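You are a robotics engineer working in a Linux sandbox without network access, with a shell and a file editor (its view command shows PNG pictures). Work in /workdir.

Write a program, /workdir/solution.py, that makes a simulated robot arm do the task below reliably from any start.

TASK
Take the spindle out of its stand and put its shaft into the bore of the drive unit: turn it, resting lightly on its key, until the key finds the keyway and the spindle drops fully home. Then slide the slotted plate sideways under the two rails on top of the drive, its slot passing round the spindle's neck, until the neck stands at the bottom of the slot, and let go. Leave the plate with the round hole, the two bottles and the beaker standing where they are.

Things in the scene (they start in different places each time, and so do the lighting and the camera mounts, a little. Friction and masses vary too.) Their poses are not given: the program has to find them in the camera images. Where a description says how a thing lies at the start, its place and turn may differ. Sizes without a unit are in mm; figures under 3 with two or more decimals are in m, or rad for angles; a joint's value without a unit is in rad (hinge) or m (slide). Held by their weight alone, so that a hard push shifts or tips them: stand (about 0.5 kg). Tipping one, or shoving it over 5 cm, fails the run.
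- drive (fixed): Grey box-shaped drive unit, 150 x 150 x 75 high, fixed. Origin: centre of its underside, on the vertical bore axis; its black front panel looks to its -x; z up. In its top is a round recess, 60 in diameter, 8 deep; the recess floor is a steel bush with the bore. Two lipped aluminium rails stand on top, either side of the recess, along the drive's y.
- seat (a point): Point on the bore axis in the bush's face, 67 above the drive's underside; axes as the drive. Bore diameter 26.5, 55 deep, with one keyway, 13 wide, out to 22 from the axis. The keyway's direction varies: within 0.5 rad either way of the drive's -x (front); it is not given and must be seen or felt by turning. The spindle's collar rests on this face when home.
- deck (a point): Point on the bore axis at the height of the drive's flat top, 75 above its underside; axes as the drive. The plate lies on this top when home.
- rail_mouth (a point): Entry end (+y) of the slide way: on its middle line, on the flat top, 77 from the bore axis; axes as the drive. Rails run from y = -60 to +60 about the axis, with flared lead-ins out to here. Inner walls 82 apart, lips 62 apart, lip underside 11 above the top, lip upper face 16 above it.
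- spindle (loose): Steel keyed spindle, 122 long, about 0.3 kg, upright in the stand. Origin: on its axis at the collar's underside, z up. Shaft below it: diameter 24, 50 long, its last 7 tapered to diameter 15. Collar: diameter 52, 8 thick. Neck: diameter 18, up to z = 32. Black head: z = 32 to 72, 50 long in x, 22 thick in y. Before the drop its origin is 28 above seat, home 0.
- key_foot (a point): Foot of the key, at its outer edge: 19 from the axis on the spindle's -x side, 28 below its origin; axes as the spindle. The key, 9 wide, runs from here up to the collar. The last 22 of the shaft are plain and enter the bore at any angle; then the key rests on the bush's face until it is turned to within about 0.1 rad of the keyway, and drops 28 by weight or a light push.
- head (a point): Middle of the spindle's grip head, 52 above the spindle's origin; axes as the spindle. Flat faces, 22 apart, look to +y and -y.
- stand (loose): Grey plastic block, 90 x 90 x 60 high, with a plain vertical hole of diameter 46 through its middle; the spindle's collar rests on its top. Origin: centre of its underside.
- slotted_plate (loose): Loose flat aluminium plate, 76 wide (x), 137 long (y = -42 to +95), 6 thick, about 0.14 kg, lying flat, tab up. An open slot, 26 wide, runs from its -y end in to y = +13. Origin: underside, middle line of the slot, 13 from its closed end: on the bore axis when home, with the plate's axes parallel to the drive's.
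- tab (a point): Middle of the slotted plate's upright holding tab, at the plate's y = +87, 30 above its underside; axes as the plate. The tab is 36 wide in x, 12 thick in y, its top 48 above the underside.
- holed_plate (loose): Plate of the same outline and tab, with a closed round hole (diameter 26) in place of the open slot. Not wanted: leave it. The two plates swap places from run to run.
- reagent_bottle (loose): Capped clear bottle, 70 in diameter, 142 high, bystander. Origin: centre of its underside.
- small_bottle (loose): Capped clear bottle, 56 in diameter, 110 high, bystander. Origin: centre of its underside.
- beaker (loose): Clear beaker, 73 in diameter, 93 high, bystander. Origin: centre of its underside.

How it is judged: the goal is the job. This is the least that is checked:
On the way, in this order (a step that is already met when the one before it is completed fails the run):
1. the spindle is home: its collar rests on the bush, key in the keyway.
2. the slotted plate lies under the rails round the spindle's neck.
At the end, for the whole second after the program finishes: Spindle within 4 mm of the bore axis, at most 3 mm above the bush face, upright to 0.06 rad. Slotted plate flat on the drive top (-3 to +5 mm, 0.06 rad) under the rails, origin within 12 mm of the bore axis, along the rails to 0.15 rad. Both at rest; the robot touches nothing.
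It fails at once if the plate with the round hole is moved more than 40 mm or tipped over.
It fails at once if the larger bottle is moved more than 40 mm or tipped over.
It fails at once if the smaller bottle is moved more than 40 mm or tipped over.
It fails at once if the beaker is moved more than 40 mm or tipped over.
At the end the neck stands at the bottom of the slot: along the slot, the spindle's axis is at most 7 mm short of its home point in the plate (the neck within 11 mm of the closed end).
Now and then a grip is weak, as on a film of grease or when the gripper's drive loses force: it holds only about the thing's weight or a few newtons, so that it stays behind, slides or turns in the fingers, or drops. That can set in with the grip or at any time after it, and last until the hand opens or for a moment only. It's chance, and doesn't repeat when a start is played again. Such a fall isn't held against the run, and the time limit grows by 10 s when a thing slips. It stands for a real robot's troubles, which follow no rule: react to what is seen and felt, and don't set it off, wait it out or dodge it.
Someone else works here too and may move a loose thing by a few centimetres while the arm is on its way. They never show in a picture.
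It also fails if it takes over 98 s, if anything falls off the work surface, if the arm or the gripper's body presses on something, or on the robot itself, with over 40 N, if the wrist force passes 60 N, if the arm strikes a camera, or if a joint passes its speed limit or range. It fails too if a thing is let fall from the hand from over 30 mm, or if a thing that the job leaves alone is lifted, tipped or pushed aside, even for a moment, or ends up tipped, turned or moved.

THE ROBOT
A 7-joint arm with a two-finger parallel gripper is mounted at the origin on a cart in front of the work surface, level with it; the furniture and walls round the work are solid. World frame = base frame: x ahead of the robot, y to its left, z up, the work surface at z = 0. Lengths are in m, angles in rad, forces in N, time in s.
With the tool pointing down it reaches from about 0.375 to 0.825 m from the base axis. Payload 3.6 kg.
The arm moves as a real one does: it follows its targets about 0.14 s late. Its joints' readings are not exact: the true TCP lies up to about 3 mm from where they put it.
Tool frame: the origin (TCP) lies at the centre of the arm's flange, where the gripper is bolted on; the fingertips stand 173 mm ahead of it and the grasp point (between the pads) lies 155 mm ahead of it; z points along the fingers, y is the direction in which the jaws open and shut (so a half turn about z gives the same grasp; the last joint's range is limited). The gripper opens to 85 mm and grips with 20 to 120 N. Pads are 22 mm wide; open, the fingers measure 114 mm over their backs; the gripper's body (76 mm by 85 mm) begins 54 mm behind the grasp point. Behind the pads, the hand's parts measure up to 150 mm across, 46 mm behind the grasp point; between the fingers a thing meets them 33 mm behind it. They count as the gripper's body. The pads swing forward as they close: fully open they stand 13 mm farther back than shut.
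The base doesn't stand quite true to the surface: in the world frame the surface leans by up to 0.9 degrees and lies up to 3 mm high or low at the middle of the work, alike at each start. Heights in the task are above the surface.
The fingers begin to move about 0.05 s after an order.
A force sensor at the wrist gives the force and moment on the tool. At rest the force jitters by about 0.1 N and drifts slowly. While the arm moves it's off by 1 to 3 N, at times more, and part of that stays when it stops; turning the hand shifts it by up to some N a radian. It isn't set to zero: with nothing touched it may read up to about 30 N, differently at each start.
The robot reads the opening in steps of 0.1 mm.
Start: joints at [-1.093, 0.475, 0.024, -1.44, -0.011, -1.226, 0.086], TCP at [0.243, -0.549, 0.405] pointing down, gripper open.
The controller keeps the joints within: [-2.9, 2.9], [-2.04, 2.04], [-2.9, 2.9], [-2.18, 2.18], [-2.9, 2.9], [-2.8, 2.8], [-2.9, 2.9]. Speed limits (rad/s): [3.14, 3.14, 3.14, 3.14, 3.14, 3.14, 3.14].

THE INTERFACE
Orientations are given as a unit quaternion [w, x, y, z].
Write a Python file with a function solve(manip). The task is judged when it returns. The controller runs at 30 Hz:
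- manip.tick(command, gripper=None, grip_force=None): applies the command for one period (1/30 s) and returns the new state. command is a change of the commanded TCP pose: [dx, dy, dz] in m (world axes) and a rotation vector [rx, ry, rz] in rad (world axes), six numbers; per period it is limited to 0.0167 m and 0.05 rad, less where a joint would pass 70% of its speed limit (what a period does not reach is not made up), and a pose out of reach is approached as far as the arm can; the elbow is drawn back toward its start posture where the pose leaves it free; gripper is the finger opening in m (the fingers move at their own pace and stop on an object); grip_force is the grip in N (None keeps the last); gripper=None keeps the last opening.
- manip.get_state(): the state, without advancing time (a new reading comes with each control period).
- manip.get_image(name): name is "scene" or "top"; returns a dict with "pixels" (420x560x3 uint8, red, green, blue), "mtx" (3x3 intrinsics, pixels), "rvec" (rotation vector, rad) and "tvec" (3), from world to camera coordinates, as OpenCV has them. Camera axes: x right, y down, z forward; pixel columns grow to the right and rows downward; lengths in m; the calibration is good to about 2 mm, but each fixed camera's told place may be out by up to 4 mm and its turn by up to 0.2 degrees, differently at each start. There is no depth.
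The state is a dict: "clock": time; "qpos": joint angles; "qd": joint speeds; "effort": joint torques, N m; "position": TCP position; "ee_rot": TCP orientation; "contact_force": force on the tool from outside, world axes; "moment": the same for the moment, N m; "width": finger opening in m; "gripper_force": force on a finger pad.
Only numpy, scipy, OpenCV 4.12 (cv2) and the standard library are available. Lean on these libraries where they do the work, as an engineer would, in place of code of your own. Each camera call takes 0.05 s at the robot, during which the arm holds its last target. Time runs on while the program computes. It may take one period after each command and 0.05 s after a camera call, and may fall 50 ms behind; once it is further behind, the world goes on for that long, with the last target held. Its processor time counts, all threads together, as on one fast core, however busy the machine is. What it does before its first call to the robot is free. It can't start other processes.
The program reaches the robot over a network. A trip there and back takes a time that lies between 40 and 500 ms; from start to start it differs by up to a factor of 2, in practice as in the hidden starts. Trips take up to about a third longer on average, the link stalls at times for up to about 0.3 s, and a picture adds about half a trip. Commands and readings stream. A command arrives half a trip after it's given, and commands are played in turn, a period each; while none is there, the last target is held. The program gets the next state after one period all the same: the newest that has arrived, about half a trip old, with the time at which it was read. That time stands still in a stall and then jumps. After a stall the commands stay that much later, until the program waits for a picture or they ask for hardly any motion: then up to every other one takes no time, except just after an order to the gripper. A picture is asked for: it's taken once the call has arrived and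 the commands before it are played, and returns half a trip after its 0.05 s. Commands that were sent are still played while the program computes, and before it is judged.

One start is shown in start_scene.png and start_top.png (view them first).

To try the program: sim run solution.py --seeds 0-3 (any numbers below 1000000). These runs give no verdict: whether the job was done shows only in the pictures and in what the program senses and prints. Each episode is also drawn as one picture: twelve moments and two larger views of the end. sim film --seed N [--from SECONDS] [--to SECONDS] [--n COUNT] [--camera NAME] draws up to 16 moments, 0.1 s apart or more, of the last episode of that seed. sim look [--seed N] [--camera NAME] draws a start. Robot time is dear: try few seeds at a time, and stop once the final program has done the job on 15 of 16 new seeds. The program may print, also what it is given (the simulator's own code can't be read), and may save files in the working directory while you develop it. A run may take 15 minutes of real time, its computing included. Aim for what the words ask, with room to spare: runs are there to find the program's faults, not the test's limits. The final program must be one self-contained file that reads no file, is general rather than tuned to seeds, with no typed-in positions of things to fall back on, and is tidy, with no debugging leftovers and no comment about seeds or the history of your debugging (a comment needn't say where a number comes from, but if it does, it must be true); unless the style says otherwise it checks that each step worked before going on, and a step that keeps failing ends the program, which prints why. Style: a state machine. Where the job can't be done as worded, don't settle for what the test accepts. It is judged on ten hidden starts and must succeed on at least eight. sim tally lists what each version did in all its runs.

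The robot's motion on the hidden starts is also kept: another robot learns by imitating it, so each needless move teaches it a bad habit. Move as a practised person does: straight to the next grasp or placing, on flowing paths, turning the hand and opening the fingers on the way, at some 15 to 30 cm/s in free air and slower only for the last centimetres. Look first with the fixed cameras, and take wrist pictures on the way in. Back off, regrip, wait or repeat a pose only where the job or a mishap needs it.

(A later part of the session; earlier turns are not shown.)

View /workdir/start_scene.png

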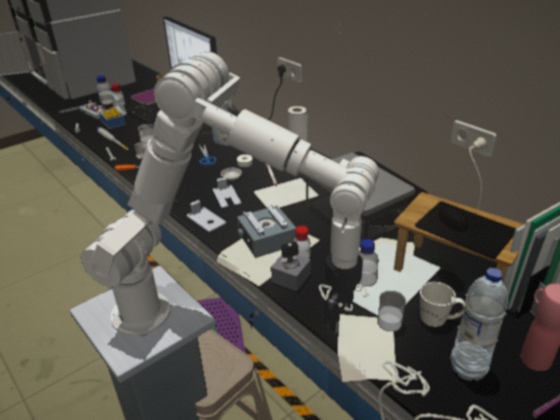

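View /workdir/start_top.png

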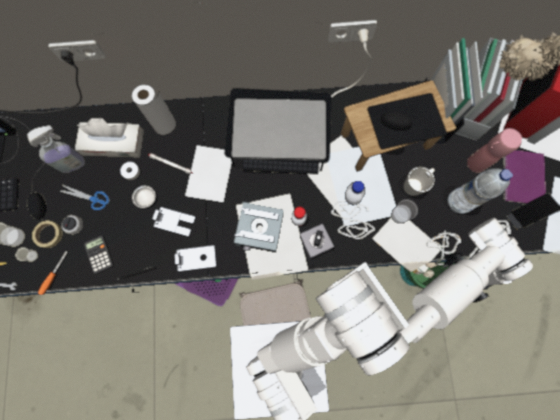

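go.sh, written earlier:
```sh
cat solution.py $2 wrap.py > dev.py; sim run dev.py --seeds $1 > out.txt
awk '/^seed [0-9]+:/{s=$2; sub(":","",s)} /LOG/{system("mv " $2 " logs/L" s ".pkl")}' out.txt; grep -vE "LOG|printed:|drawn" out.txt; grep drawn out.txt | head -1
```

```bash
cd /workdir && wc -l solution.py && sed -n 1,520p solution.py
```

```bash
cd /workdir && sed -n '521,$p' solution.py
```

```bash
cd /workdir && cat go.sh wrap.py pl.py u.py ed.py; ls logs data; sim tally | tail -30
```

```text
1067 solution.py
"""Seat a keyed spindle in a drive unit and lock it with a slotted plate.

Things are found by fitting edge models to the two fixed cameras; the last
millimetres of each fit are made by feel. A pose is (x, y, yaw) on the work
surface. Models are drawn in mm; everything else is in m, rad, N and s.
"""
from collections import Counter, deque, namedtuple

import cv2
import numpy as np
from scipy.optimize import least_squares
from scipy.spatial.transform import Rotation

cv2.setNumThreads(1)

MM = 1e-3
DT = 1 / 30
UP = np.array([0.0, 0.0, 1.0])

# The cell. The surface's plane in the robot's frame was measured by touch.
SURFACE_Z0, SURFACE_SLOPE = -0.0028, np.array([0.0055, -0.0045])
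LEAN = Rotation.from_rotvec([SURFACE_SLOPE[1], -SURFACE_SLOPE[0], 0]).as_matrix()
WORK_AREA = (0.33, 0.80, -0.52, 0.52)

# The robot.
START_TCP = np.array([0.243, -0.549, 0.405])
GRASP_REACH = 0.155            # from the TCP to the grasp point
WRIST_RANGE = 2.7              # hand's yaw either way of the arm's bearing
SPEED, LIFT_SPEED, TURN_SPEED, RAMP_TIME = 0.28, 0.22, 1.15, 0.55
MAX_STEP = 0.009               # per period
LIGHT_GRIP_FORCE, GRIP_FORCE, FULL_GRIP_FORCE = 20.0, 70.0, 120.0
BUMP_FORCE = 22.0
KEY_FORCE = 6.0                # on the key while it seeks the keyway

# The parts.
STAND_TOP, SEAT, DECK = 0.060, 0.067, 0.075
HEAD_MIDDLE, HEAD_TOP, HEAD_THICKNESS = 0.052, 0.072, 0.022
SHAFT_LENGTH, KEY_DROP, KEYWAY_RANGE = 0.050, 0.028, 0.5
NOSE_REACH = 0.129             # from the tab to the plate's open end, its nose
TAB_Y, TAB_GRASP, TAB_THICKNESS, TAB_WIDTH = 0.087, 0.036, 0.012, 0.036

# Places of the plate's origin along the rails.
SLIDE_START = 0.127            # nose just short of the drive
LANDING = 0.109                # nose over the deck, short of the lips
UNDER_LIPS = 0.100             # nose just in under the lips
RAILS_HOLD = 0.060             # far enough in for the rails to set its direction
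SLOT_BOTTOM = -0.004           # neck at the bottom of the slot
LANDING_HEIGHT = 0.005

# Side loads are read from the wrist's moment, which is steadier than its force.
SHAFT_LEVER = GRASP_REACH + HEAD_MIDDLE + 0.035
PLATE_LEVER = GRASP_REACH + TAB_GRASP

SCENE_SHARE = 0.65             # the scene camera's say where the two cameras differ
MAX_VISITS = 6


# ---------------------------------------------------------------- geometry

def wrap(angle, period=2 * np.pi):
    return (angle + period / 2) % period - period / 2


def turn(yaw):
    c, s = np.cos(yaw), np.sin(yaw)
    return np.array([[c, -s, 0], [s, c, 0], [0, 0, 1.0]])


def above(xy, height=0.0):
    """World point(s) at a height over the work surface."""
    xy = np.asarray(xy)[..., :2]
    z = SURFACE_Z0 + xy @ SURFACE_SLOPE + height
    return np.concatenate([xy, z[..., None]], axis=-1)


def frame(pose, height=0.0):
    return LEAN @ turn(pose[2]), above(pose, height)


def moved_by(pose, x=0.0, y=0.0):
    """The pose shifted along its own axes."""
    return pose + turn(pose[2]) @ [x, y, 0]


def distance(a, b):
    return np.hypot(a[0] - b[0], a[1] - b[1])


def around(xy, reach):
    return xy[0] - reach, xy[0] + reach, xy[1] - reach, xy[1] + reach


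def beyond(value, band):
    """The part of a value that lies outside a dead band."""
    return value - np.clip(value, np.negative(band), band)


# ------------------------------------------------------------------ models

class Model:
    """Points along a thing's edges, and the boxes that may hide them."""

    def __init__(self, edges, boxes=(), spacing=5):
        points, tangents = [], []
        for p, q in np.array(edges, float):
            length = np.linalg.norm(q - p)
            count = max(1, int(length / spacing))
            points += [p + (q - p) * (i + 0.5) / count for i in range(count)]
            tangents += [(q - p) / length] * count
        self.points, self.tangents = np.array(points) * MM, np.array(tangents)
        boxes = np.array(boxes, float).reshape(-1, 1, 3, 2)
        self.low, self.high = (boxes[..., 0] + 0.3) * MM, (boxes[..., 1] - 0.3) * MM

    def visible_from(self, eye):
        ray = eye - self.points
        a, b = (self.low - self.points) / ray, (self.high - self.points) / ray
        enter, leave = np.minimum(a, b).max(2), np.maximum(a, b).min(2)
        return ~(np.maximum(enter, 0) < leave).any(0)


def rectangle(x0, x1, y0, y1):
    return [(x0, y0), (x1, y0), (x1, y1), (x0, y1)]


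def circle(radius, count):
    return [(radius * np.cos(a), radius * np.sin(a))
            for a in np.linspace(0, 2 * np.pi, count, endpoint=False)]


def rim(corners, z):
    points = [(x, y, z) for x, y in corners]
    return list(zip(points, points[1:] + points[:1]))


def posts(corners, z0, z1):
    return [((x, y, z0), (x, y, z1)) for x, y in corners]


def plate_model(edges):
    tab = rectangle(-18, 18, 81, 93)
    return Model(edges + rim(tab, 48) + posts(tab, 10, 44), [(-18, 18, 81, 93, 0, 48)])


def flange_model(bearing):
    """Outline of the arm's white flange as seen from a bearing, about the TCP."""
    def at(radius, angle, z):
        return radius * np.cos(bearing + angle), radius * np.sin(bearing + angle), z
    arc = [at(26, a, 2.2) for a in np.linspace(-1.4, 1.4, 21)]
    sides = [(at(r, a, z0), at(r, a, z1))
             for a in (-1.55, 1.55) for r, z0, z1 in ((26, 4, 14), (29, 30, 80))]
    return Model(list(zip(arc, arc[1:])) + sides, spacing=4)


SLOTTED = plate_model(rim([(-38, -42), (-13, -42), (-13, 13), (13, 13), (13, -42),
                           (38, -42), (38, 95), (-38, 95)], 6))
HOLED = plate_model(rim(rectangle(-38, 38, -42, 95), 6) + rim(circle(13, 16), 6))
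# The plate's open half as it hovers at the rails' mouth, and its ends as it lies on the deck.
NOSE = Model(rim([(-38, 30), (-38, -42), (-13, -42), (-13, 13), (13, 13), (13, -42),
                  (38, -42), (38, 30)], 86)[:-1], spacing=4)
ON_DECK = Model([((x0, y, 81), (x1, y, 81)) for x0, x1, y in ((-38, 38, 95), (-29, -15, -42), (15, 29, -42))]
                + rim(rectangle(-18, 18, 81, 93), 123), spacing=4)
DRIVE = Model(rim(rectangle(-75, 75, -75, 75), 75) + posts(rectangle(-75, 75, -75, 75), 5, 70)
              + rim(circle(30, 24), 75)
              + [((x, -55, 91), (x, 55, 91)) for x in (-51, -31, 31, 51)]
              + [((33 * s, -60, 91), (49 * s, -60, 91)) for s in (-1, 1)],
              [(-75, 75, -75, 75, 0, 75), (31, 51, -60, 60, 75, 91), (-51, -31, -60, 60, 75, 91)])
STAND_RIM = Model(rim(rectangle(-45, 45, -45, 45), 60))
STAND = Model(rim(rectangle(-45, 45, -45, 45), 60) + posts(rectangle(-45, 45, -45, 45), 5, 55)
              + rim(rectangle(-45, 45, -45, 45), 0), [(-45, 45, -45, 45, 0, 60)])
HEAD_CORNERS = np.array([(x, y, z) for x, y in rectangle(-25, 25, -11, 11) for z in (32, 72)]) * MM


# ------------------------------------------------------------------ vision

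class View:
    """One picture with its camera's calibration."""

    CELL = 3 * MM
    DIRECTIONS = 16

    def __init__(self, shot):
        self.image = shot["pixels"].astype(np.float32)
        self.K = np.asarray(shot["mtx"])
        self.R = Rotation.from_rotvec(np.ravel(shot["rvec"])).as_matrix()
        self.eye = -self.R.T @ np.ravel(shot["tvec"])

    def project(self, points):
        c = (points - self.eye) @ (self.K @ self.R).T
        return c[..., :2] / c[..., 2:]

    def sample(self, pixels):
        return cv2.remap(self.image, pixels.astype(np.float32), None, cv2.INTER_CUBIC,
                         borderMode=cv2.BORDER_REPLICATE)

    def shade(self, pixels):
        """Log brightness, so that contrasts hold in shadow too."""
        return np.log(np.maximum(self.sample(pixels).mean(-1), 0) + 15)

    def plan(self, xs, ys, height):
        """Pixel of each cell of a grid laid at a height over the surface."""
        return self.project(above(np.dstack(np.meshgrid(xs, ys)), height))

    def direction_maps(self, xs, ys, height):
        """For each edge direction, how well each cell agrees (-100 to 100)."""
        picture = self.sample(self.plan(xs, ys, height))
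        gx = cv2.Sobel(picture, -1, 1, 0, scale=1 / 8)
        gy = cv2.Sobel(picture, -1, 0, 1, scale=1 / 8)
        xx, yy, xy = (cv2.transform(g, np.ones((1, 3))) for g in (gx * gx, gy * gy, gx * gy))
        scale = 100 / (xx + yy + 9)
        doubled = np.linspace(0, 2 * np.pi, self.DIRECTIONS, False, dtype=np.float32)[:, None, None]
        return (np.cos(doubled) * ((yy - xx) * scale)
                - np.sin(doubled) * (2 * xy * scale)).astype(np.int16)

    def search(self, model, area, yaws, count=1):
        """The best few (score, pose) of a model's level edges within an area."""
        level = abs(model.tangents[:, 2]) < 0.5
        points, tangents = model.points[level][::2], model.tangents[level][::2]
        spots = (points[:, 0] + 1j * points[:, 1]) / self.CELL
        angles = np.arctan2(tangents[:, 1], tangents[:, 0])
        pad = int(abs(spots).max()) + 2
        xs = np.arange(area[0] - pad * self.CELL, area[1] + pad * self.CELL, self.CELL)
        ys = np.arange(area[2] - pad * self.CELL, area[3] + pad * self.CELL, self.CELL)
        shape = len(ys) - 2 * pad, len(xs) - 2 * pad
        heights, layer = np.unique(points[:, 2].round(4), return_inverse=True)
        maps = np.lib.stride_tricks.sliding_window_view(
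            np.stack([self.direction_maps(xs, ys, h) for h in heights]), shape, (2, 3))
        scores = np.empty((len(yaws), *shape), np.float32)
        eye = self.eye - above([xs.mean(), ys.mean()])
        for i, yaw in enumerate(yaws):
            seen = model.visible_from(eye @ turn(yaw))[level][::2]
            cells = np.round(spots[seen] * np.exp(1j * yaw)) + pad * (1 + 1j)
            bins = np.round((angles[seen] + yaw) * self.DIRECTIONS / np.pi) % self.DIRECTIONS
            votes = maps[layer[seen], bins.astype(int), cells.imag.astype(int), cells.real.astype(int)]
            scores[i] = votes.sum(0, dtype=np.int16) / np.float32(100 * seen.sum())
        found = []
        for _ in range(count):
            i, y, x = np.unravel_index(scores.argmax(), scores.shape)
            found.append((float(scores[i, y, x]), np.array([xs[x + pad], ys[y + pad], yaws[i]])))
            alike = abs(wrap(np.asarray(yaws) - yaws[i])) < 0.4
            scores[alike, max(0, y - 7):y + 8, max(0, x - 7):x + 8] = -1
        return found

    def edges(self, model, R, t, reach):
        """Looks across each model edge, up to `reach` pixels, for the picture's edge.

        Returns the model points, their pixels, the normals, the offsets and weights.
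        """
        seen = model.visible_from((self.eye - t) @ R)
        world = model.points[seen] @ R.T + t
        pixels = self.project(world)
        along = self.project(world + MM * model.tangents[seen] @ R.T) - pixels
        length = np.linalg.norm(along, axis=1)
        along /= length[:, None]
        normals = along[:, ::-1] * [-1, 1]
        steps = np.arange(-4, 4.01, 0.5)
        across = pixels[:, None] + steps[:, None] * normals[:, None]
        a, b = (self.sample(across + side * along[:, None]) for side in (0.7, -0.7))
        slope = np.linalg.norm((a + b)[:, 2:] - (a + b)[:, :-2], axis=2) / 2
        left, mid, right, steps = slope[:, :-2], slope[:, 1:-1], slope[:, 2:], steps[2:-2]
        peaks = (mid >= left) & (mid > right) & (abs(steps) <= reach)
        best = (peaks * np.sqrt(mid) * np.exp(-0.5 * (steps / reach) ** 2)).argmax(1)
        rows = np.arange(len(best))
        left, mid, right, peaks = (v[rows, best] for v in (left, mid, right, peaks))
        offsets = steps[best] + 0.25 * peaks * (left - right) / np.minimum(left - 2 * mid + right, -1e-6)
        crosswise = np.linalg.norm(a - b, axis=2)[rows, best + 2] / 1.4
        weights = peaks * mid ** 2 / (mid ** 2 + 4 * crosswise ** 2 + 60)
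        return (model.points[seen], pixels, normals, offsets,
                weights * np.minimum(1, 1.5 * length / length.max()))

    def refine(self, model, pose):
        for reach in (2.0, 1.2):
            points, pixels, normals, offsets, weights = self.edges(model, *frame(pose), reach)

            def misfit(trial):
                R, t = frame(trial)
                shift = ((self.project(points @ R.T + t) - pixels) * normals).sum(1)
                return (shift - offsets) * np.sqrt(weights)
            pose = least_squares(misfit, pose, loss="soft_l1", f_scale=0.25 * reach,
                                 x_scale=[MM, MM, 0.02], max_nfev=5).x
        return pose

    def support(self, model, pose):
        """Share of the model's edges that the picture bears out."""
        *_, offsets, weights = self.edges(model, *frame(pose), 1.5)
        return np.mean(weights * np.exp(-offsets ** 2))

    def locate(self, model, pose, reach, swing=0.0, count=1):
        """(support, pose) of a model that lies near a known pose."""
        yaws = pose[2] + np.arange(-swing, swing + 0.01, 0.1)
        poses = [self.refine(model, p) for _, p in self.search(model, around(pose, reach), yaws, count)]
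        return max(((self.support(model, p), p) for p in poses), key=lambda fit: fit[0])

    def aim_at_flange(self, tcp):
        """Turns the calibration so that the flange is seen where the arm holds it."""
        toward = self.eye - tcp
        model = flange_model(np.arctan2(toward[1], toward[0]))
        for reach in (3.0, 2.0, 1.2):
            _, _, normals, offsets, weights = self.edges(model, LEAN, tcp, reach)
            du, dv = least_squares(lambda d: (normals @ d - offsets) * np.sqrt(weights), [0, 0],
                                   loss="cauchy", f_scale=0.4 * reach).x / self.K[0, 0]
            self.R = Rotation.from_rotvec([-dv, du, 0]).as_matrix() @ self.R

    def head_dot(self, xy, base, reach):
        """(contrast, xy) of the bright dot on the black head of an upright spindle."""
        steps = np.arange(-reach - 3 * MM, reach + 3.5 * MM, MM)
        pixels = self.plan(xy[0] + steps, xy[1] + steps, base + HEAD_TOP)
        centre = cv2.GaussianBlur(self.shade(pixels), (0, 0), 1.5)
        ring = np.max([self.shade(pixels + d) for d in circle(2.6, 8)[:5]], axis=0)
        _, contrast, _, (i, j) = cv2.minMaxLoc((centre - ring)[3:-3, 3:-3])
        di, dj = cv2.minMaxLoc(centre[j:j + 7, i:i + 7])[3]
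        return contrast, xy[:2] + steps[[i + di, j + dj]]

    def head_yaw(self, xy, base):
        """Yaw, within a quarter turn of straight ahead, of the head's dark outline."""
        def darkness(yaw):
            R, t = frame([*xy, yaw], base)
            hull = cv2.convexHull(self.project(HEAD_CORNERS @ R.T + t).astype(np.float32))[:, 0]
            sides = np.roll(hull, -1, 0) - hull
            lengths = np.linalg.norm(sides, axis=1)
            outward = (sides[:, ::-1] * [1, -1] / lengths[:, None])[:, None]
            spots = hull[:, None] + sides[:, None] * np.linspace(0.1, 0.9, 9)[:, None]
            return np.average((self.shade(spots + outward) - self.shade(spots - outward)).mean(1),
                              weights=lengths)
        return max(np.arange(-np.pi / 2, np.pi / 2, 0.04), key=darkness)

    def cap(self, channel, height):
        """Where the bottle cap of a colour (0 red, 2 blue) stands, or None."""
        xs, ys = (np.arange(*WORK_AREA[i:i + 2], self.CELL) for i in (0, 2))
        picture = self.sample(self.plan(xs, ys, height))
        excess = picture[..., channel] - 1.5 * np.delete(picture, channel, 2).max(2)
        _, best, _, (i, j) = cv2.minMaxLoc(cv2.blur(excess, (9, 9)))
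        return np.array([xs[i], ys[j], 0.0]) if best > 5 else None


DOT_CONTRAST = 0.12


def find_drive(top):
    score, pose = top.search(DRIVE, WORK_AREA, np.arange(-1.5, 1.55, 0.1))[0]
    return top.refine(DRIVE, pose) if score > 0.55 else None


def find_stand(top):
    """Poses of the stand and of the spindle in it, or None."""
    fits = []
    for score, pose in top.search(STAND_RIM, WORK_AREA, np.arange(-np.pi / 4, np.pi / 4, 0.13), 6):
        contrast, xy = top.head_dot(pose, STAND_TOP, 0.010)
        if contrast > DOT_CONTRAST:
            fits.append((score + min(contrast, 0.3), pose, xy))
    if not fits:
        return None
    _, pose, xy = max(fits, key=lambda fit: fit[0])
    return top.refine(STAND_RIM, pose), np.array([*xy, top.head_yaw(xy, STAND_TOP)])


def find_plates(top, drive):
    """Poses of the slotted and the holed plate; None for one that isn't seen."""
    def middle(pose):
        return moved_by(pose, y=0.0265)

    yaws = np.arange(-np.pi, np.pi, 0.1)
    fits = []
    for model, other, count in ((SLOTTED, HOLED, 8), (HOLED, SLOTTED, 4)):
        for score, pose in top.search(model, WORK_AREA, yaws, count):
            if distance(middle(pose), drive) > 0.11:
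                pose = top.refine(model, pose)
                support = top.support(model, pose)
                if support > top.support(other, pose):
                    fits.append((score + support, model, pose))
    plates = {}
    for merit, model, pose in sorted(fits, key=lambda fit: -fit[0]):
        if merit > 0.8 and all(distance(middle(pose), middle(p)) > 0.07 for p in plates.values()):
            plates.setdefault(model, pose)
    return plates.get(SLOTTED), plates.get(HOLED)


# ------------------------------------------------------------------- paths

Obstacle = namedtuple("Obstacle", "pose half_x half_y height")


def hand_points(opening):
    """Outermost low points of the hand about the grasp point, z up."""
    tiers = ((0, 0, -18), (11, opening / MM / 2 + 15, -18), (20, 50, 15), (20, 75, 40), (38, 43, 50))
    return np.array([(sx * x, sy * y, z) for x, y, z in tiers
                     for sx in (-1, 1) for sy in (-1, 0, 1)]) * MM


def clear_heights(xy, yaws, body, obstacles, floor, margin=0.012):
    """Lowest grasp point heights at which the body passes over all obstacles."""
    spots = (xy @ [1, 1j])[:, None] + np.exp(1j * yaws)[:, None] * (body[:, :2] @ [1, 1j])
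    ground = np.full(spots.shape, floor)
    for pose, half_x, half_y, height in obstacles:
        local = (spots - complex(*pose[:2])) * np.exp(-1j * pose[2])
        over = (abs(local.real) < half_x + margin) & (abs(local.imag) < half_y + margin)
        ground[over] = np.maximum(ground[over], height + margin)
    return above(xy)[:, 2] + (ground - body[:, 2]).max(1)


def progress(cruise_time):
    """Share of a move done after each period, with smooth ramps at both ends."""
    ramp = np.hanning(int(RAMP_TIME / DT * min(1, 0.4 + cruise_time / RAMP_TIME)) + 2)[1:-1]
    speed = np.convolve(np.ones(max(1, int(np.ceil(cruise_time / DT)))), ramp)
    return np.cumsum(speed) / speed.sum()


def plan_path(start, goal, body, obstacles, floor):
    """Rows (x, y, z, yaw): a rise, a crossing and a descent, overlapped as far as is safe."""
    def played(share, first, count):
        return np.pad(share, (first, max(0, count - first - len(share))),
                      constant_values=(0, 1))[:count]

    cross = progress(max(distance(start, goal) / SPEED, abs(goal[3] - start[3]) / TURN_SPEED))
    rows = start + cross[:, None] * (goal - start)
    needed = clear_heights(rows[:, :2], rows[:, 3], body, obstacles, floor)
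    sweep = distance(start, goal) + 0.1 * abs(goal[3] - start[3])
    needed[np.minimum(cross, 1 - cross) * sweep < 1.5 * MM] = -np.inf
    top = max(needed.max(), start[2], goal[2])
    rise, fall = (progress((top - end[2]) / LIFT_SPEED) for end in (start, goal))

    def heights(fall_from, count):
        return (start[2] + (top - start[2]) * played(rise, 0, count)
                - (top - goal[2]) * played(fall, fall_from, count))

    def safe(cross_from, fall_from):
        return (heights(fall_from, cross_from + len(cross))[cross_from:] > needed - 1e-6).all()

    never = len(rise) + len(cross)
    cross_from = next(i for i in range(len(rise) + 1) if safe(i, never))
    earliest = max(0, cross_from + len(cross) - len(fall))
    fall_from = next(i for i in range(earliest, never + 1) if safe(cross_from, i))
    count = max(len(rise), cross_from + len(cross), fall_from + len(fall))
    rows = start + played(cross, cross_from, count)[:, None] * (goal - start)
    rows[:, 2] = heights(fall_from, count)
    return rows


# --------------------------------------------------------------------- arm

class Failure(Exception):
    """The job can't go on."""


class Slipped(Exception):
    """The held thing has left the fingers."""


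class Loosened(Exception):
    """The grip has gone weak while the thing can still be put back."""


class Bumped(Exception):
    """A move through free air met something."""


class Arm:
    """Drives the grasp point and the hand's yaw, square to the work surface."""

    def __init__(self, manip):
        self.manip = manip
        self.state = manip.get_state()
        self.fresh = True
        self.held_width = self.grasp = None
        self.wrenches = deque([self.raw_wrench()], maxlen=5)
        self.zero = self.raw_wrench()
        yaw = self.actual()[3]
        self.target = np.array([*(START_TCP - GRASP_REACH * UP), yaw])
        self.tcp, self.axes = START_TCP, turn(yaw)

    def actual(self):
        """Measured (x, y, z, yaw)."""
        R = Rotation.from_quat(self.state["ee_rot"], scalar_first=True).as_matrix()
        return np.array([*(self.state["position"] + GRASP_REACH * R[:, 2]),
                         np.arctan2(R[1, 0], R[0, 0])])

    def raw_wrench(self):
        return np.concatenate([self.state["contact_force"], self.state["moment"]])

    def tare(self):
        self.zero = np.mean(self.wrenches, axis=0)

    def wrench(self):
        """Force and moment since the last tare, over the two newest readings."""
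        return np.mean(list(self.wrenches)[-2:], axis=0) - self.zero

    def step(self, target, opening=None, force=None):
        axes = LEAN @ turn(target[3])
        tcp = target[:3] + GRASP_REACH * axes[:, 2]
        spin = Rotation.from_matrix(axes @ self.axes.T).as_rotvec()
        clock = self.state["clock"]
        self.state = self.manip.tick([*(tcp - self.tcp), *spin], opening, force)
        self.target, self.tcp, self.axes = np.array(target), tcp, axes
        self.fresh = self.state["clock"] > clock
        if self.fresh:
            self.wrenches.append(self.raw_wrench())
        if self.held_width and self.state["width"] < self.held_width - 0.005:
            self.held_width = None
            raise Slipped

    def creep(self, velocity):
        """One period of a move by feel; it holds still while the readings stall."""
        self.step(self.target + np.asarray(velocity) * DT * self.fresh)

    def lead_in(self, change):
        """Starts a move by feel with a stretch of free air, in which the sensor is zeroed."""
        for _ in range(12):
            self.step(self.target + change / 12)
        self.tare()

    def hold(self, seconds, opening=None, force=None):
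        for _ in range(round(seconds / DT)):
            self.step(self.target, opening, force)

    def grip_is_weak(self):
        return self.held_width is not None and self.state["gripper_force"] < GRIP_FORCE / 2

    def follow(self, rows, opening=None, source=None):
        """Plays a path through free air; on a bump it backs off from where that was felt.

        A weak grip is tightened, and near the load's `source` it ends the path.
```

```text
        """
        for row in rows:
            heading = (row - self.actual())[:3]
            self.step(row, opening, FULL_GRIP_FORCE if self.grip_is_weak() else None)
            if source is not None and self.grip_is_weak() and distance(row, source) < 0.06:
                raise Loosened
            force = self.wrench()[:3]
            if np.linalg.norm(force) > BUMP_FORCE and force @ heading < -BUMP_FORCE * 0.002:
                self.jump((self.actual() - self.target)[:3] + 0.005 * force / np.linalg.norm(force))
                self.hold(0.6)
                raise Bumped

    def line(self, shift, speed, spin=0.0):
        share = progress(max(np.linalg.norm(shift) / speed, abs(spin) / TURN_SPEED))
        self.follow(self.target + share[:, None] * [*shift, spin])

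    def descend(self, point, yaw, straight):
        """Goes down to a grasp, lined up over it for the last `straight` of the way."""
        start, goal = self.target, np.array([*point, yaw])
        side = progress(max(distance(start, goal) / 0.15, abs(yaw - start[3]) / TURN_SPEED))
        drop = max(abs(start[2] - goal[2]), MM)
        down = progress(drop / 0.15)
        lined_up = np.searchsorted(down, 1 - straight / drop)
        down = np.pad(down, (max(0, len(side) - lined_up), 0))
        side = np.pad(side, (0, len(down) - len(side)), mode="edge")
        self.follow(start + np.c_[side, side, down, side] * (goal - start))

    def jump(self, shift):
        """Shifts the target at once, in steps that the controller passes on whole."""
        count = int(np.linalg.norm(shift) / MAX_STEP) + 1
        for _ in range(count):
            self.step(self.target + [*(shift / count), 0])

    def ease(self, direction, gap=0.0):
        """Takes back what the command has run on past a contact, along a direction."""
        self.jump(direction * ((self.actual() - self.target)[:3] @ direction + gap))

    def grip(self, width):
        """Closes the hand; True if it holds something of that width firmly."""
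        self.hold(0.1)
        self.grasp = self.target
        for _ in range(round(1.2 / DT)):
            self.step(self.target, 0.0, GRIP_FORCE)
            if self.state["gripper_force"] > 0.6 * GRIP_FORCE:
                break
        if abs(self.state["width"] - width) < 0.003 and self.state["gripper_force"] > GRIP_FORCE / 2:
            self.held_width = width
        return self.held_width is not None

    def release(self, opening):
        self.held_width = None
        self.hold(0.25, opening)

    def look(self, name):
        view = View(self.manip.get_image(name))
        self.state = self.manip.get_state()
        return view


# --------------------------------------------------------------------- job

class Job:
    """The state machine: each state is a method that returns the next state."""

    SPINDLE_OPENING = 0.052
    # Aims tried for the bore, in the hand's axes.
    BORE_TRIES = np.array([(0, 0), (0, 6), (0, -6), (7, 0), (-7, 0)]) * MM

    def __init__(self, manip):
        self.arm = Arm(manip)
        self.visits = Counter()
        self.trouble = "no reason noted"
        self.calibration = {}
        self.bore_misses = self.snags = 0
        self.spindle_seated = False
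        self.seating_felt = False

    def run(self):
        state = self.survey
        while state is not None:
            self.visits[state.__name__] += 1
            if self.visits[state.__name__] > MAX_VISITS:
                raise Failure(f"{state.__name__} keeps failing: {self.trouble}")
            try:
                state = state()
            except Slipped:
                state = self.retry(self.recover_plate if self.spindle_seated
                                   else self.recover_spindle, "the thing has left the fingers")
            except Loosened:
                state = self.retry(self.put_back, "the grip has gone weak")
            except Bumped:
                state = self.retry(self.after_bump(), "the hand met something on its way")

    def retry(self, state, trouble):
        self.trouble = trouble
        print(f"{self.arm.state['clock']:.1f} s: {trouble}; going to {state.__name__}")
        return state

    def after_bump(self):
        if self.arm.held_width:
            return self.set_plate_down if self.spindle_seated else self.carry_spindle
        return self.approach_plate if self.spindle_seated else self.approach_spindle

    # Helpers shared by the states.

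    def look(self, name):
        view = self.arm.look(name)
        view.R, view.eye = self.calibration.get(name, (view.R, view.eye))
        return view

    def obstacles(self):
        things = [Obstacle(self.drive, 0.077, 0.077, 0.091),
                  Obstacle(self.stand, 0.045, 0.045, STAND_TOP), *self.bottles]
        if self.holed is not None:
            things.append(Obstacle(moved_by(self.holed, y=TAB_Y), 0.018, 0.006, 0.048))
        if self.spindle_seated or not self.arm.held_width:
            things.append(Obstacle(self.spindle, 0.026, 0.026, self.spindle_base + HEAD_TOP))
        return things

    def travel(self, point, yaw, opening=None, load=(), floor=0.06, source=None):
        body = np.vstack([hand_points(opening or self.arm.state["width"]), *load])
        rows = plan_path(self.arm.target, np.array([*point, yaw]), body, self.obstacles(), floor)
        self.arm.follow(rows, opening, source)
        self.arm.tare()

    def align_cameras(self, scene):
        """Ties the scene camera to the arm by the flange, then both cameras by the drive."""
        top, first = self.first_top, self.first_scene
        scene.aim_at_flange(self.arm.state["position"])
        first.R = scene.R
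        gap = (first.locate(DRIVE, self.drive, 0.018)[1] - self.drive) * [1, 1, 0]
        if np.linalg.norm(gap) > 0.02:
            raise Failure("the two cameras disagree about the drive")
        scene.eye = first.eye = first.eye - (1 - SCENE_SHARE) * gap
        self.calibration = {"scene": (scene.R, scene.eye),
                            "top": (top.R, top.eye + SCENE_SHARE * gap)}
        for pose in (self.drive, self.stand, self.spindle, self.plate):
            pose += SCENE_SHARE * gap
        self.plate_in_scene = first.locate(SLOTTED, self.plate, 0.009)[1]

    def give_way(self):
        """Velocity (x, y, yaw) that relieves the side load on a shaft in the bore."""
        mx, my, mz = self.arm.wrench()[3:]
        side_force = np.array([-my, mx]) / SHAFT_LEVER
        return (*np.clip(0.35 * MM * beyond(side_force, 1.2), -0.005, 0.005),
                0.2 * beyond(mz, 0.15))

    def lower_shaft(self, heights, speeds, forces, gap):
        """Lowers the spindle, speed and stopping force set by height; True on a stop."""
        arm = self.arm
        deadline = arm.state["clock"] + 8
        while arm.state["clock"] < deadline:
            wrench, z = arm.wrench(), arm.actual()[2]
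            side_load = np.linalg.norm(wrench[3:5]) / SHAFT_LEVER
            if wrench[2] > min(np.interp(z, heights, forces) + 0.8 * beyond(side_load, 2), 15):
                arm.ease(UP, gap)
                return True
            if z < heights[0] + 0.001:
                return False
            vx, vy, spin = self.give_way()
            speed = np.interp(arm.target[2], heights, speeds, left=0)
            arm.creep([vx, vy, -speed, spin])
        return False

    def along_rails(self, point):
        """Place of the held plate's origin along the rails for a grasp point."""
        axes, origin = frame(self.drive, DECK)
        return (point[:3] - origin) @ axes[:, 1] - TAB_Y

    def plate_loads(self):
        """Forces on the plate's nose: sideways, against the feed, and upward."""
        force, moment = self.arm.wrench().reshape(2, 3) @ frame(self.drive)[0]
        return -moment[1] / PLATE_LEVER, moment[0] / PLATE_LEVER, force[2]

    def guide_plate(self, forward, down=0.0):
        """One period of feed, the nose giving way to the rails.

        A tab gripped by its flats can only be off to the side; gripped by its
        narrow sides it can only be turned.
        """
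        side, _, lift = self.plate_loads()
        give = np.clip(0.8 * MM * beyond(side, 0.6), -0.008, 0.008)
        sideways, spin = (give, 0) if self.tab_span == TAB_THICKNESS else (0, give / NOSE_REACH)
        if self.along_rails(self.arm.actual()) < RAILS_HOLD:
            sideways, spin = 0.5 * give, 0.1 * beyond(self.arm.wrench()[5], 0.2)
        rise = np.clip(0.3 * MM * beyond(lift, 3), -0.004, 0.004) - down
        self.arm.creep([*(frame(self.drive)[0] @ [sideways, -forward / (1 + abs(side) / 3), rise]), spin])

    def plate_stopped(self):
        """True if the plate is pushed against something, and then eases off."""
        side, against, _ = self.plate_loads()
        way_back = frame(self.drive)[0][:, 1]
        stopped = against > 3 + 1.5 * abs(side) or self.arm.wrench()[:3] @ way_back > 14
        if stopped:
            self.arm.ease(way_back, 0.001)
        return stopped

    def plate_load(self):
        """Points of the held plate about the grasp point."""
        points = SLOTTED.points[::3] * [1, 1, 0] - [0, TAB_Y, TAB_GRASP]
        return [points @ turn(-self.plate_grip).T]

    def choose_plate_grip(self):
        """Picks the hand's turn against the plate: across the tab's flats if it can."""
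        tab = moved_by(self.plate, y=TAB_Y)
        self.plate[2] = tab[2] = self.drive[2] + wrap(self.plate[2] - self.drive[2])
        stops = [tab, moved_by(self.drive, y=SLIDE_START + TAB_Y), moved_by(self.drive, y=TAB_Y)]
        options = []
        for quarter in range(-3, 4):
            grip, width = quarter * np.pi / 2, TAB_WIDTH if quarter % 2 else TAB_THICKNESS
            if all(abs(yaw + grip - np.arctan2(y, x)) < WRIST_RANGE for x, y, yaw in stops):
                lowest = clear_heights(tab[None, :2], tab[2:] + grip, hand_points(width + 0.026),
                                       self.obstacles(), 0.0, margin=0.004)[0]
                cramped = max(0, lowest - above(tab, self.plate_base + TAB_GRASP)[2])
                cost = abs(tab[2] + grip - self.arm.target[3]) + 4 * (quarter % 2) + 1000 * cramped
                options.append((cost, grip, width))
        if not options:
            raise Failure("no grip on the plate's tab is within the wrist's range")
        _, self.plate_grip, self.tab_span = min(options)
        self.plate_opening = self.tab_span + 0.026

    # The spindle.

    def survey(self):
        top = self.first_top = self.look("top")
        self.first_scene = self.look("scene")
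        self.drive = find_drive(top)
        if self.drive is None:
            return self.retry(self.survey, "the drive is not seen")
        found = find_stand(top)
        if found is None:
            return self.retry(self.survey, "the spindle is not seen in its stand")
        (self.stand, self.spindle), self.spindle_base = found, STAND_TOP
        self.plate, self.holed = find_plates(top, self.drive)
        self.plate_base = 0.0
        if self.plate is None:
            return self.retry(self.survey, "the slotted plate is not seen")
        self.bottles = []
        for channel, radius, height in ((0, 0.028, 0.110), (2, 0.035, 0.142)):
            pose = top.cap(channel, height)
            reach = radius + 0.03 if pose is not None else np.inf
            self.bottles.append(Obstacle(self.drive if pose is None else pose, reach, reach, height))
        return self.approach_spindle

    def approach_spindle(self):
        """Goes over the spindle and looks whether it still stands there."""
        self.travel(above(self.spindle, self.spindle_base + HEAD_TOP + 0.060), self.spindle[2],
                    self.SPINDLE_OPENING)
        if not self.calibration:
            self.arm.hold(0.3)    # the flange must be still to be sighted
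            scene = self.look("scene")
            self.align_cameras(scene)
        else:
            scene = self.look("scene")
        before = self.spindle.copy()
        if not self.spot_spindle(scene):
            return self.retry(self.find_fallen_spindle, "the spindle is not where it was")
        if self.spindle_seated:
            return self.approach_plate
        return self.grasp_spindle if distance(before, self.spindle) < 0.08 else self.approach_spindle

    def spot_spindle(self, scene):
        """Looks for the spindle in the bore and in the stand, and notes where it is."""
        if self.visits["enter_bore"]:
            (contrast, xy), base = max(((scene.head_dot(self.drive, base, reach), base)
                                        for base, reach in ((SEAT, 0.005), (SEAT + KEY_DROP, 0.012))),
                                       key=lambda dot: dot[0][0])
            if contrast > DOT_CONTRAST:
                self.spindle_base, self.spindle_seated = base, base == SEAT
                self.spindle[:2] = self.drive[:2] if self.spindle_seated else xy
                return True
        if self.spindle_base != STAND_TOP:
            self.spindle[:2], self.spindle_base = self.stand[:2], STAND_TOP
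        support, stand = scene.locate(STAND, self.stand, 0.07, swing=0.4, count=3)
        change = stand - self.stand
        here, there = (scene.head_dot(self.spindle + d, STAND_TOP, 0.006)[0] for d in (0, change))
        untouched = not self.visits["carry_spindle"]
        if distance(stand, self.stand) < 0.008 or here > max(there, DOT_CONTRAST):
            return here > DOT_CONTRAST or untouched
        self.stand, self.spindle = stand, self.spindle + change
        return there > DOT_CONTRAST or (untouched and support > 0.35)

    def grasp_spindle(self):
        arm = self.arm
        arm.descend(above(self.spindle, self.spindle_base + HEAD_MIDDLE), self.spindle[2], 0.045)
        if not arm.grip(HEAD_THICKNESS):
            arm.release(self.SPINDLE_OPENING)
            return self.retry(self.approach_spindle, "no firm grip on the spindle's head")
        self.hang = arm.actual()[2] - above(self.spindle, self.spindle_base)[2]
        return self.carry_spindle

    def bore_approach(self):
        """Grasp point and yaw with the tip over the bore, the key at one end of its range."""
        self.sweep = 1 if self.arm.target[3] < self.drive[2] else -1
        pose = self.drive - [0, 0, self.sweep * (KEYWAY_RANGE - 0.05)]
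        aim = moved_by(pose, *self.BORE_TRIES[self.bore_misses % len(self.BORE_TRIES)])
        return above(aim, SEAT + SHAFT_LENGTH + self.hang + 0.006), pose[2]

    def carry_spindle(self):
        shaft = [(x * MM, y * MM, -self.hang - SHAFT_LENGTH) for x, y in circle(19, 8)]
        self.travel(*self.bore_approach(), load=shaft, source=self.arm.grasp)
        return self.enter_bore

    def aim_again(self):
        """Lifts the tip off the bush and moves it to the next aim."""
        arm = self.arm
        self.bore_misses += 1
        point, yaw = self.bore_approach()
        arm.line(max(0.004, point[2] - arm.target[2]) * UP, 0.06)
        arm.line((point - arm.target[:3]) * [1, 1, 0], 0.03, yaw - arm.target[3])
        return self.enter_bore

    def enter_bore(self):
        """Lowers the shaft, slowly where its tip or its key may meet the bush."""
        arm = self.arm
        arm.lead_in(np.array([0, 0, -0.0035, 0]))
        home = above(self.drive, SEAT + self.hang)[2]
        key, tip = home + KEY_DROP, home + SHAFT_LENGTH
        stopped = self.lower_shaft([key - 0.003, key + 0.0005, key + 0.004, tip - 0.006, tip - 0.002],
                                   [0.003, 0.003, 0.02, 0.02, 0.009], [2.5, 2.5, 3.5, 3.5, 3.5], gap=0.0003)
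        if stopped and arm.actual()[2] > tip - 0.005:
            return self.retry(self.aim_again, "the shaft stands beside the bore")
        self.key_height = arm.actual()[2] if stopped else key
        self.key_caught = False
        print('key', self.key_height-key)
        return self.find_keyway if stopped else self.seat_spindle

    def find_keyway(self):
        """Turns the spindle, resting lightly on its key, until the key sinks in."""
        arm, unloaded = self.arm, 0
        deadline = arm.state["clock"] + 12
        while arm.state["clock"] < deadline:
            push, sunk = arm.wrench()[2], self.key_height - arm.actual()[2]
            self.key_caught = (abs(arm.wrench()[5]) > 0.6
                               or arm.state["width"] > HEAD_THICKNESS + 0.002)
            if self.key_caught or (unloaded and sunk > 0.002):
                return self.seat_spindle
            if self.sweep * (arm.target[3] - self.drive[2]) > KEYWAY_RANGE + 0.15:
                self.sweep = -self.sweep
            unloaded = unloaded + arm.fresh if push < 1.8 else 0
            if unloaded:
                vz = -min(0.006, 0.001 + 0.0004 * unloaded)
            else:
                vz = 0.2 * MM * (max(push, KEY_FORCE) if sunk > 0.0015 else push) - 0.2 * MM * KEY_FORCE
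            vx, vy, _ = self.give_way()
            arm.creep([vx, vy, vz, 0 if unloaded else 0.42 * self.sweep])
        return self.retry(self.aim_again, "the key finds no keyway")

    def seat_spindle(self):
        """Lowers the spindle until its collar rests on the bush, and lets go."""
        arm = self.arm
        home = self.key_height - KEY_DROP
        stopped = self.lower_shaft([home - 0.004, home - 0.0008, home + 0.0002, home + 0.005],
                                   [0.003, 0.0012, 0.0012, 0.03], [2.5, 2.5, 2.5, 7], gap=0.0015)
        x, y, z, yaw = arm.actual()
        if stopped and z > self.key_height - 0.004 and not self.key_caught:
            return self.retry(self.find_keyway, "the key is not in the keyway yet")
        self.seating_felt = stopped and z < home + 0.0035
        self.spindle, self.spindle_base = np.array([x, y, yaw]), SEAT
        # Across the head's flats the spindle is centred in the hand, so the bore was felt there.
        across = turn(yaw)[:, 1]
        error = across * ((self.spindle - self.drive) @ across)
        self.drive, self.plate = self.drive + error, self.plate + error
        self.calibration["top"][1][:] += error
        arm.release(HEAD_THICKNESS + 0.02)
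        if not self.seating_felt:
            self.spindle_base = SEAT + KEY_DROP
            return self.retry(self.approach_spindle, "the collar was not felt on the bush")
        self.spindle_seated = True
        return self.approach_plate

    def recover_spindle(self):
        """Looks where a spindle that slipped has ended up."""
        arm = self.arm
        arm.release(self.SPINDLE_OPENING)
        if distance(arm.target, self.drive) < 0.03:
            self.spindle = np.array([*self.drive[:2], arm.actual()[3]])
            self.spindle_base = SEAT + KEY_DROP
            return self.approach_spindle
        if distance(arm.target, self.spindle) < 0.03 or self.spot_spindle(self.look("scene")):
            return self.approach_spindle
        return self.find_fallen_spindle

    def find_fallen_spindle(self):
        raise Failure("the spindle stands neither in its stand nor in the bore")

    def put_back(self):
        """Returns the load to where it was taken and opens the hand for a new grip."""
        arm = self.arm
        way = arm.grasp - arm.target
        if distance(arm.grasp, arm.target) > 2 * MM or abs(way[3]) > 0.02:
            arm.line(way[:3] * [1, 1, 0], SPEED, way[3])
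        arm.step(arm.target, 0.0, LIGHT_GRIP_FORCE)
        while arm.target[2] > arm.grasp[2] and arm.wrench()[2] < 12:
            arm.creep([0, 0, -np.interp(arm.target[2] - arm.grasp[2], [0, 0.04], [0.025, 0.08]), 0])
        arm.release(self.plate_opening if self.spindle_seated else self.SPINDLE_OPENING)
        return self.approach_plate if self.spindle_seated else self.grasp_spindle

    # The plate.

    def approach_plate(self):
        """Goes over the plate's tab and looks whether it still lies there."""
        self.choose_plate_grip()
        tab, grip = moved_by(self.plate, y=TAB_Y), self.plate_grip
        self.travel(above(tab, self.plate_base + TAB_GRASP + 0.065), tab[2] + grip, self.plate_opening)
        if self.plate_base == 0 and not self.spot_plate(self.look("scene")):
            return self.retry(self.search_for_plate, "the plate is not where it was")
        self.choose_plate_grip()
        return self.grasp_plate if self.plate_grip == grip else self.approach_plate

    def spot_plate(self, scene):
        """Follows the plate by how its fit in the scene picture has changed."""
        support, pose = scene.locate(SLOTTED, self.plate_in_scene, 0.07, swing=0.4, count=3)
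        change = pose - self.plate_in_scene
        print("plate", support, change.round(4))
        if support < 0.2:
            return False
        if distance(pose, self.plate_in_scene) > 0.006 or abs(change[2]) > 0.1:
            self.plate, self.plate_in_scene = self.plate + change, pose
        return True

    def grasp_plate(self):
        arm = self.arm
        tab = moved_by(self.plate, y=TAB_Y)
        arm.descend(above(tab, self.plate_base + TAB_GRASP), tab[2] + self.plate_grip, 0.04)
        if not arm.grip(self.tab_span):
            arm.release(self.plate_opening)
            return self.retry(self.approach_plate, "no firm grip on the plate's tab")
        self.hang = arm.actual()[2] - above(tab, self.plate_base)[2]
        if self.plate_base == DECK:
            return self.slide_plate
        self.plate_on_bench = self.plate
        return self.carry_plate

    def carry_plate(self):
        start = moved_by(self.drive, y=SLIDE_START + TAB_Y)
        self.travel(above(start, DECK + LANDING_HEIGHT + self.hang), self.drive[2] + self.plate_grip,
                    load=self.plate_load(), floor=0.055, source=self.arm.grasp)
        return self.land_plate

    def lie_in_hand(self):
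        """Change of the target that lines the held plate up with the rails, by the top picture."""
        self.arm.hold(0.2)
        top = self.look("top")
        x, y, _, yaw = self.arm.actual()
        expected = moved_by(np.array([x, y, yaw - self.plate_grip]), y=-TAB_Y)
        support, seen = top.locate(NOSE, expected, 0.009, swing=0.1)
        axis = turn(self.drive[2])[:, 0]
        aside, askew = (moved_by(seen, y=TAB_Y) - [x, y, 0]) @ axis, seen[2] - expected[2]
        print("mouth", support, aside, askew, aside + askew * NOSE_REACH, (seen - expected) @ turn(self.drive[2])[:, 1])
        return -np.array([*(aside * axis), askew]) if support > 0.45 else np.zeros(4)

    def land_plate(self):
        """Brings the plate's nose between the lead-ins and down until it touches the deck."""
        arm = self.arm
        arm.lead_in(self.lie_in_hand() - [*(0.007 * frame(self.drive)[0][:, 1]), 0])
        lowest = arm.target[2] - LANDING_HEIGHT - 0.008
        deadline = arm.state["clock"] + 6
        while arm.target[2] > lowest and arm.state["clock"] < deadline and not self.plate_stopped():
            _, against, lift = self.plate_loads()
            if against < -0.8 or lift > 3.5:
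                arm.ease(UP, 0.002)
                print("land", arm.target[2]-lowest-0.008, _, against, lift)
                self.snags = 0
                return self.slide_plate
            if self.along_rails(arm.target) > LANDING:
                self.guide_plate(0.025)
            else:
                self.guide_plate(0, down=0.007)
        return self.retry(self.set_plate_down, "the plate's nose does not come onto the deck")

    def slide_plate(self):
        """Feeds the plate under the rails until the neck meets the bottom of the slot."""
        arm, limit = self.arm, SLOT_BOTTOM - 0.008
        deadline = arm.state["clock"] + 10
        while arm.state["clock"] < deadline and not self.plate_stopped():
            place = self.along_rails(arm.actual())
            if place < limit + 0.001:
                break
            entering = np.interp(place, [UNDER_LIPS - 0.012, UNDER_LIPS], [0.075, 0.02])
            ending = np.interp(self.along_rails(arm.target), [limit, 0.002, 0.016],
                               [0.01, 0.01, 0.075], left=0)
            self.guide_plate(min(entering, ending))
        place = self.along_rails(arm.actual())
        print("slide", place)
        if place < SLOT_BOTTOM + 0.007:
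            self.plate_base, self.plate_felt = DECK, place > limit + 0.001
            return self.let_go
        self.snags += 1
        if self.snags > 2:
            return self.retry(self.set_plate_down, "the plate is blocked on its way in")
        for _ in range(round(0.7 / DT)):
            self.guide_plate(0)
        return self.retry(self.slide_plate, "the plate snags on its way in")

    def let_go(self):
        self.arm.release(self.plate_opening)
        self.arm.line(0.05 * UP, LIFT_SPEED)
        if self.arm.state["width"] < self.tab_span + 0.01:
            return self.retry(self.let_go, "the hand has not opened")
        if not self.plate_felt:
            return self.retry(self.search_for_plate, "the bottom of the slot was not felt")
        return None

    def set_plate_down(self):
        """Takes a plate that sits badly in the hand back to its place on the bench."""
        arm = self.arm
        way_out = max(0.01, SLIDE_START - self.along_rails(arm.target))
        arm.line(way_out * frame(self.drive)[0][:, 1], 0.06)
        self.plate, self.plate_base = self.plate_on_bench, 0.0
        tab = moved_by(self.plate, y=TAB_Y)
        arm.grasp = np.array([*above(tab, self.hang), tab[2] + self.plate_grip])
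        self.travel(arm.grasp[:3] + 0.04 * UP, arm.grasp[3], load=self.plate_load(), floor=0.055)
        return self.put_back

    def recover_plate(self):
        """Looks where a plate that slipped has ended up."""
        self.arm.release(self.plate_opening)
        if distance(self.arm.target, moved_by(self.plate, y=TAB_Y)) < 0.06:
            return self.approach_plate
        return self.search_for_plate

    def search_for_plate(self):
        """Takes the arm out of the top camera's way and searches for the plate afresh."""
        self.travel(above(self.drive[:2] - [0.05, 0.17], 0.22), 0.0)
        top, scene = self.look("top"), self.look("scene")
        self.plate, self.plate_base = find_plates(top, self.drive)[0], 0.0
        if self.plate is not None:
            self.plate_in_scene = scene.locate(SLOTTED, self.plate, 0.009)[1]
            return self.approach_plate
        support, place = max((top.support(ON_DECK, moved_by(self.drive, y=y)), y)
                             for y in np.arange(-0.010, 0.05, 0.002))
        print("deck", support, place)
        if support < 0.3:
            raise Failure("the plate lies flat neither on the bench nor under the rails")
        if place < SLOT_BOTTOM + 0.005:
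            return None
        self.plate, self.plate_base = moved_by(self.drive, y=place), DECK
        return self.approach_plate


def solve(manip):
    try:
        Job(manip).run()
        print("Done: the spindle is home and the plate is locked round its neck.")
    except Failure as reason:
        print(f"Stopped: {reason}")
```

```text
cat solution.py $2 wrap.py > dev.py; sim run dev.py --seeds $1 > out.txt
awk '/^seed [0-9]+:/{s=$2; sub(":","",s)} /LOG/{system("mv " $2 " logs/L" s ".pkl")}' out.txt; grep -vE "LOG|printed:|drawn" out.txt; grep drawn out.txt | head -1

_solve=solve
def solve(manip):
    import pickle,time,sys
    log=[];pics=[];last={}
    def job():
        f=sys._getframe()
        while f and not (f.f_code.co_name=='run' and 'state' in f.f_locals): f=f.f_back
        return (f.f_locals['self'],f.f_locals['state'].__name__) if f else (None,'')
    class W:
        def get_state(s): return manip.get_state()
        def tick(s,c,g=None,f=None):
            st=manip.tick(c,g,f); j,n=job(); last['j']=j
            log.append(dict(st,cmd=j.arm.target[:3].copy(),yaw=j.arm.target[3],tag=n,zero=j.arm.zero.copy())); return st
        def get_image(s,n):
            im=manip.get_image(n); j,t=job()
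            pics.append((n,im,manip.get_state(),t,{k:np.copy(v) for k,v in vars(j).items() if isinstance(v,(np.ndarray,float))})); return im
    try: _solve(W())
    finally:
        t=None; o=[]
        for s in log:
            if s['tag']!=t: t=s['tag']; o.append([t,s['clock'],0])
            o[-1][2]=max(o[-1][2],np.linalg.norm(s['contact_force']-s['zero'][:3]))
        print(' '.join('%s@%.1f(%.0fN)'%tuple(a) for a in o))
        pics.append(('top',manip.get_image('top'),manip.get_state(),'end',{})); pics.append(('scene',manip.get_image('scene'),manip.get_state(),'end',{}))
        f='/workdir/logs/r%d.pkl'%(time.time()*1e6); pickle.dump((log,pics),open(f,'wb')); print('LOG',f)
import pickle,sys,numpy as np
from scipy.spatial.transform import Rotation
log,pics=pickle.load(open(sys.argv[1],'rb')); st=int(sys.argv[2]); tags=sys.argv[3:]
np.set_printoptions(suppress=True,linewidth=200,floatmode='fixed')
for i,s in enumerate(log):
    if i%st or (tags and s['tag'] not in tags): continue
    R=Rotation.from_quat(s['ee_rot'],scalar_first=True).as_matrix(); g=s['position']+.155*R[:,2]
    f=lambda a,n:' '.join(('%6.'+str(n)+'f')%x for x in a)
    print('%-8s %5.2f'%(s['tag'][:8],s['clock']),'cmd',f(s['cmd']*1e3,1),'e',f((g-s['cmd'])*1e3,1),'yaw %.3f %.3f'%(s['yaw'],np.arctan2(R[1,0],R[0,0])),'F',f(s['contact_force']-s['zero'][:3],1),'M',f(s['moment']-s['zero'][3:],2),'w %.1f %.0f'%(s['width']*1e3,s['gripper_force']))
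import pickle,cv2,numpy as np
def load(i): return pickle.load(open(f'data/s{i}.pkl','rb'))
def proj(v,P):
    R=cv2.Rodrigues(v['rvec'])[0]; c=(np.asarray(P)@R.T+v['tvec'])@v['mtx'].T
    return c[...,:2]/c[...,2:]
def rect(v,z,x0=0.30,x1=0.85,y0=-0.50,y1=0.50,res=0.0016):
    xs=np.arange(x1,x0,-res); ys=np.arange(y1,y0,-res)
    Y,X=np.meshgrid(ys,xs); c=proj(v,np.stack([X,Y,0*X+z],-1)).astype('f4')
    return cv2.remap(np.ascontiguousarray(v['pixels'][...,::-1]),c[...,0],c[...,1],cv2.INTER_CUBIC)
def crop(v,P,r=30,s=8):
    u=np.round(proj(v,P)).astype(int)
    return cv2.resize(np.ascontiguousarray(v['pixels'][u[1]-r:u[1]+r,u[0]-r:u[0]+r,::-1]),None,fx=s,fy=s,interpolation=cv2.INTER_CUBIC)
def tile(ims,n):
    ims=list(ims)
    while len(ims)%n: ims.append(ims[0]*0)
    return np.vstack([np.hstack(ims[i:i+n]) for i in range(0,len(ims),n)])
s=open('solution.py').read()
def rep(a,b):
    global s
    assert s.count(a)==1,(s.count(a),a); s=s.replace(a,b)
def between(a,b,new):
    global s
    i=s.index(a); j=s.index(b,i); s=s[:i]+new+s[j:]
def save(): open('solution.py','w').write(s)
data:
s0.pkl
s1.pkl
s10.pkl
s11.pkl
s12.pkl
s13.pkl
s14.pkl
s15.pkl
s16.pkl
s17.pkl
s2.pkl
s3.pkl
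s4.pkl
s5.pkl
s6.pkl
s7.pkl
s8.pkl
s9.pkl

logs:
L0.pkl
L1.pkl
L2.pkl
L3.pkl
L4.pkl
L5.pkl
L6.pkl
L7.pkl
L8.pkl
L9.pkl
e1799218058917.pkl
e1799218060845.pkl
e1799218310268.pkl
version 1, grab.py: 2 runs, on seeds 0-1; peak wrist force 0 N, highest fall 0 mm, largest shift of a thing to be left alone 0 mm
version 2, grab.py: 16 runs, on seeds 2-17; peak wrist force 0 N, highest fall 0 mm, largest shift of a thing to be left alone 0 mm
version 3, exp.py: 2 runs, on seeds 0-1; peak wrist force 48 N, highest fall 0 mm, largest shift of a thing to be left alone 0 mm
version 4, exp.py: 1 runs, on seeds 0; peak wrist force 24 N, highest fall 0 mm, largest shift of a thing to be left alone 0 mm
version 5, dev.py: 4 runs, on seeds 0-3; peak wrist force 39 N, highest fall 0 mm, largest shift of a thing to be left alone 0 mm
version 6, dev.py: 4 runs, on seeds 1-4; peak wrist force 30 N, highest fall 0 mm, largest shift of a thing to be left alone 0 mm
version 7, dev.py: 4 runs, on seeds 4-7; peak wrist force 31 N, highest fall 0 mm, largest shift of a thing to be left alone 0 mm
version 8, dev.py: 4 runs, on seeds 4-7; peak wrist force 60 N, highest fall 0 mm, largest shift of a thing to be left alone 0 mm
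version 9, dev.py: 4 runs, on seeds 4-7; peak wrist force 36 N, highest fall 0 mm, largest shift of a thing to be left alone 1 mm
version 10, dev.py: 4 runs, on seeds 4,7-9; peak wrist force 20 N, highest fall 2 mm, largest shift of a thing to be left alone 0 mm
The program as it stands hasn't run.
```

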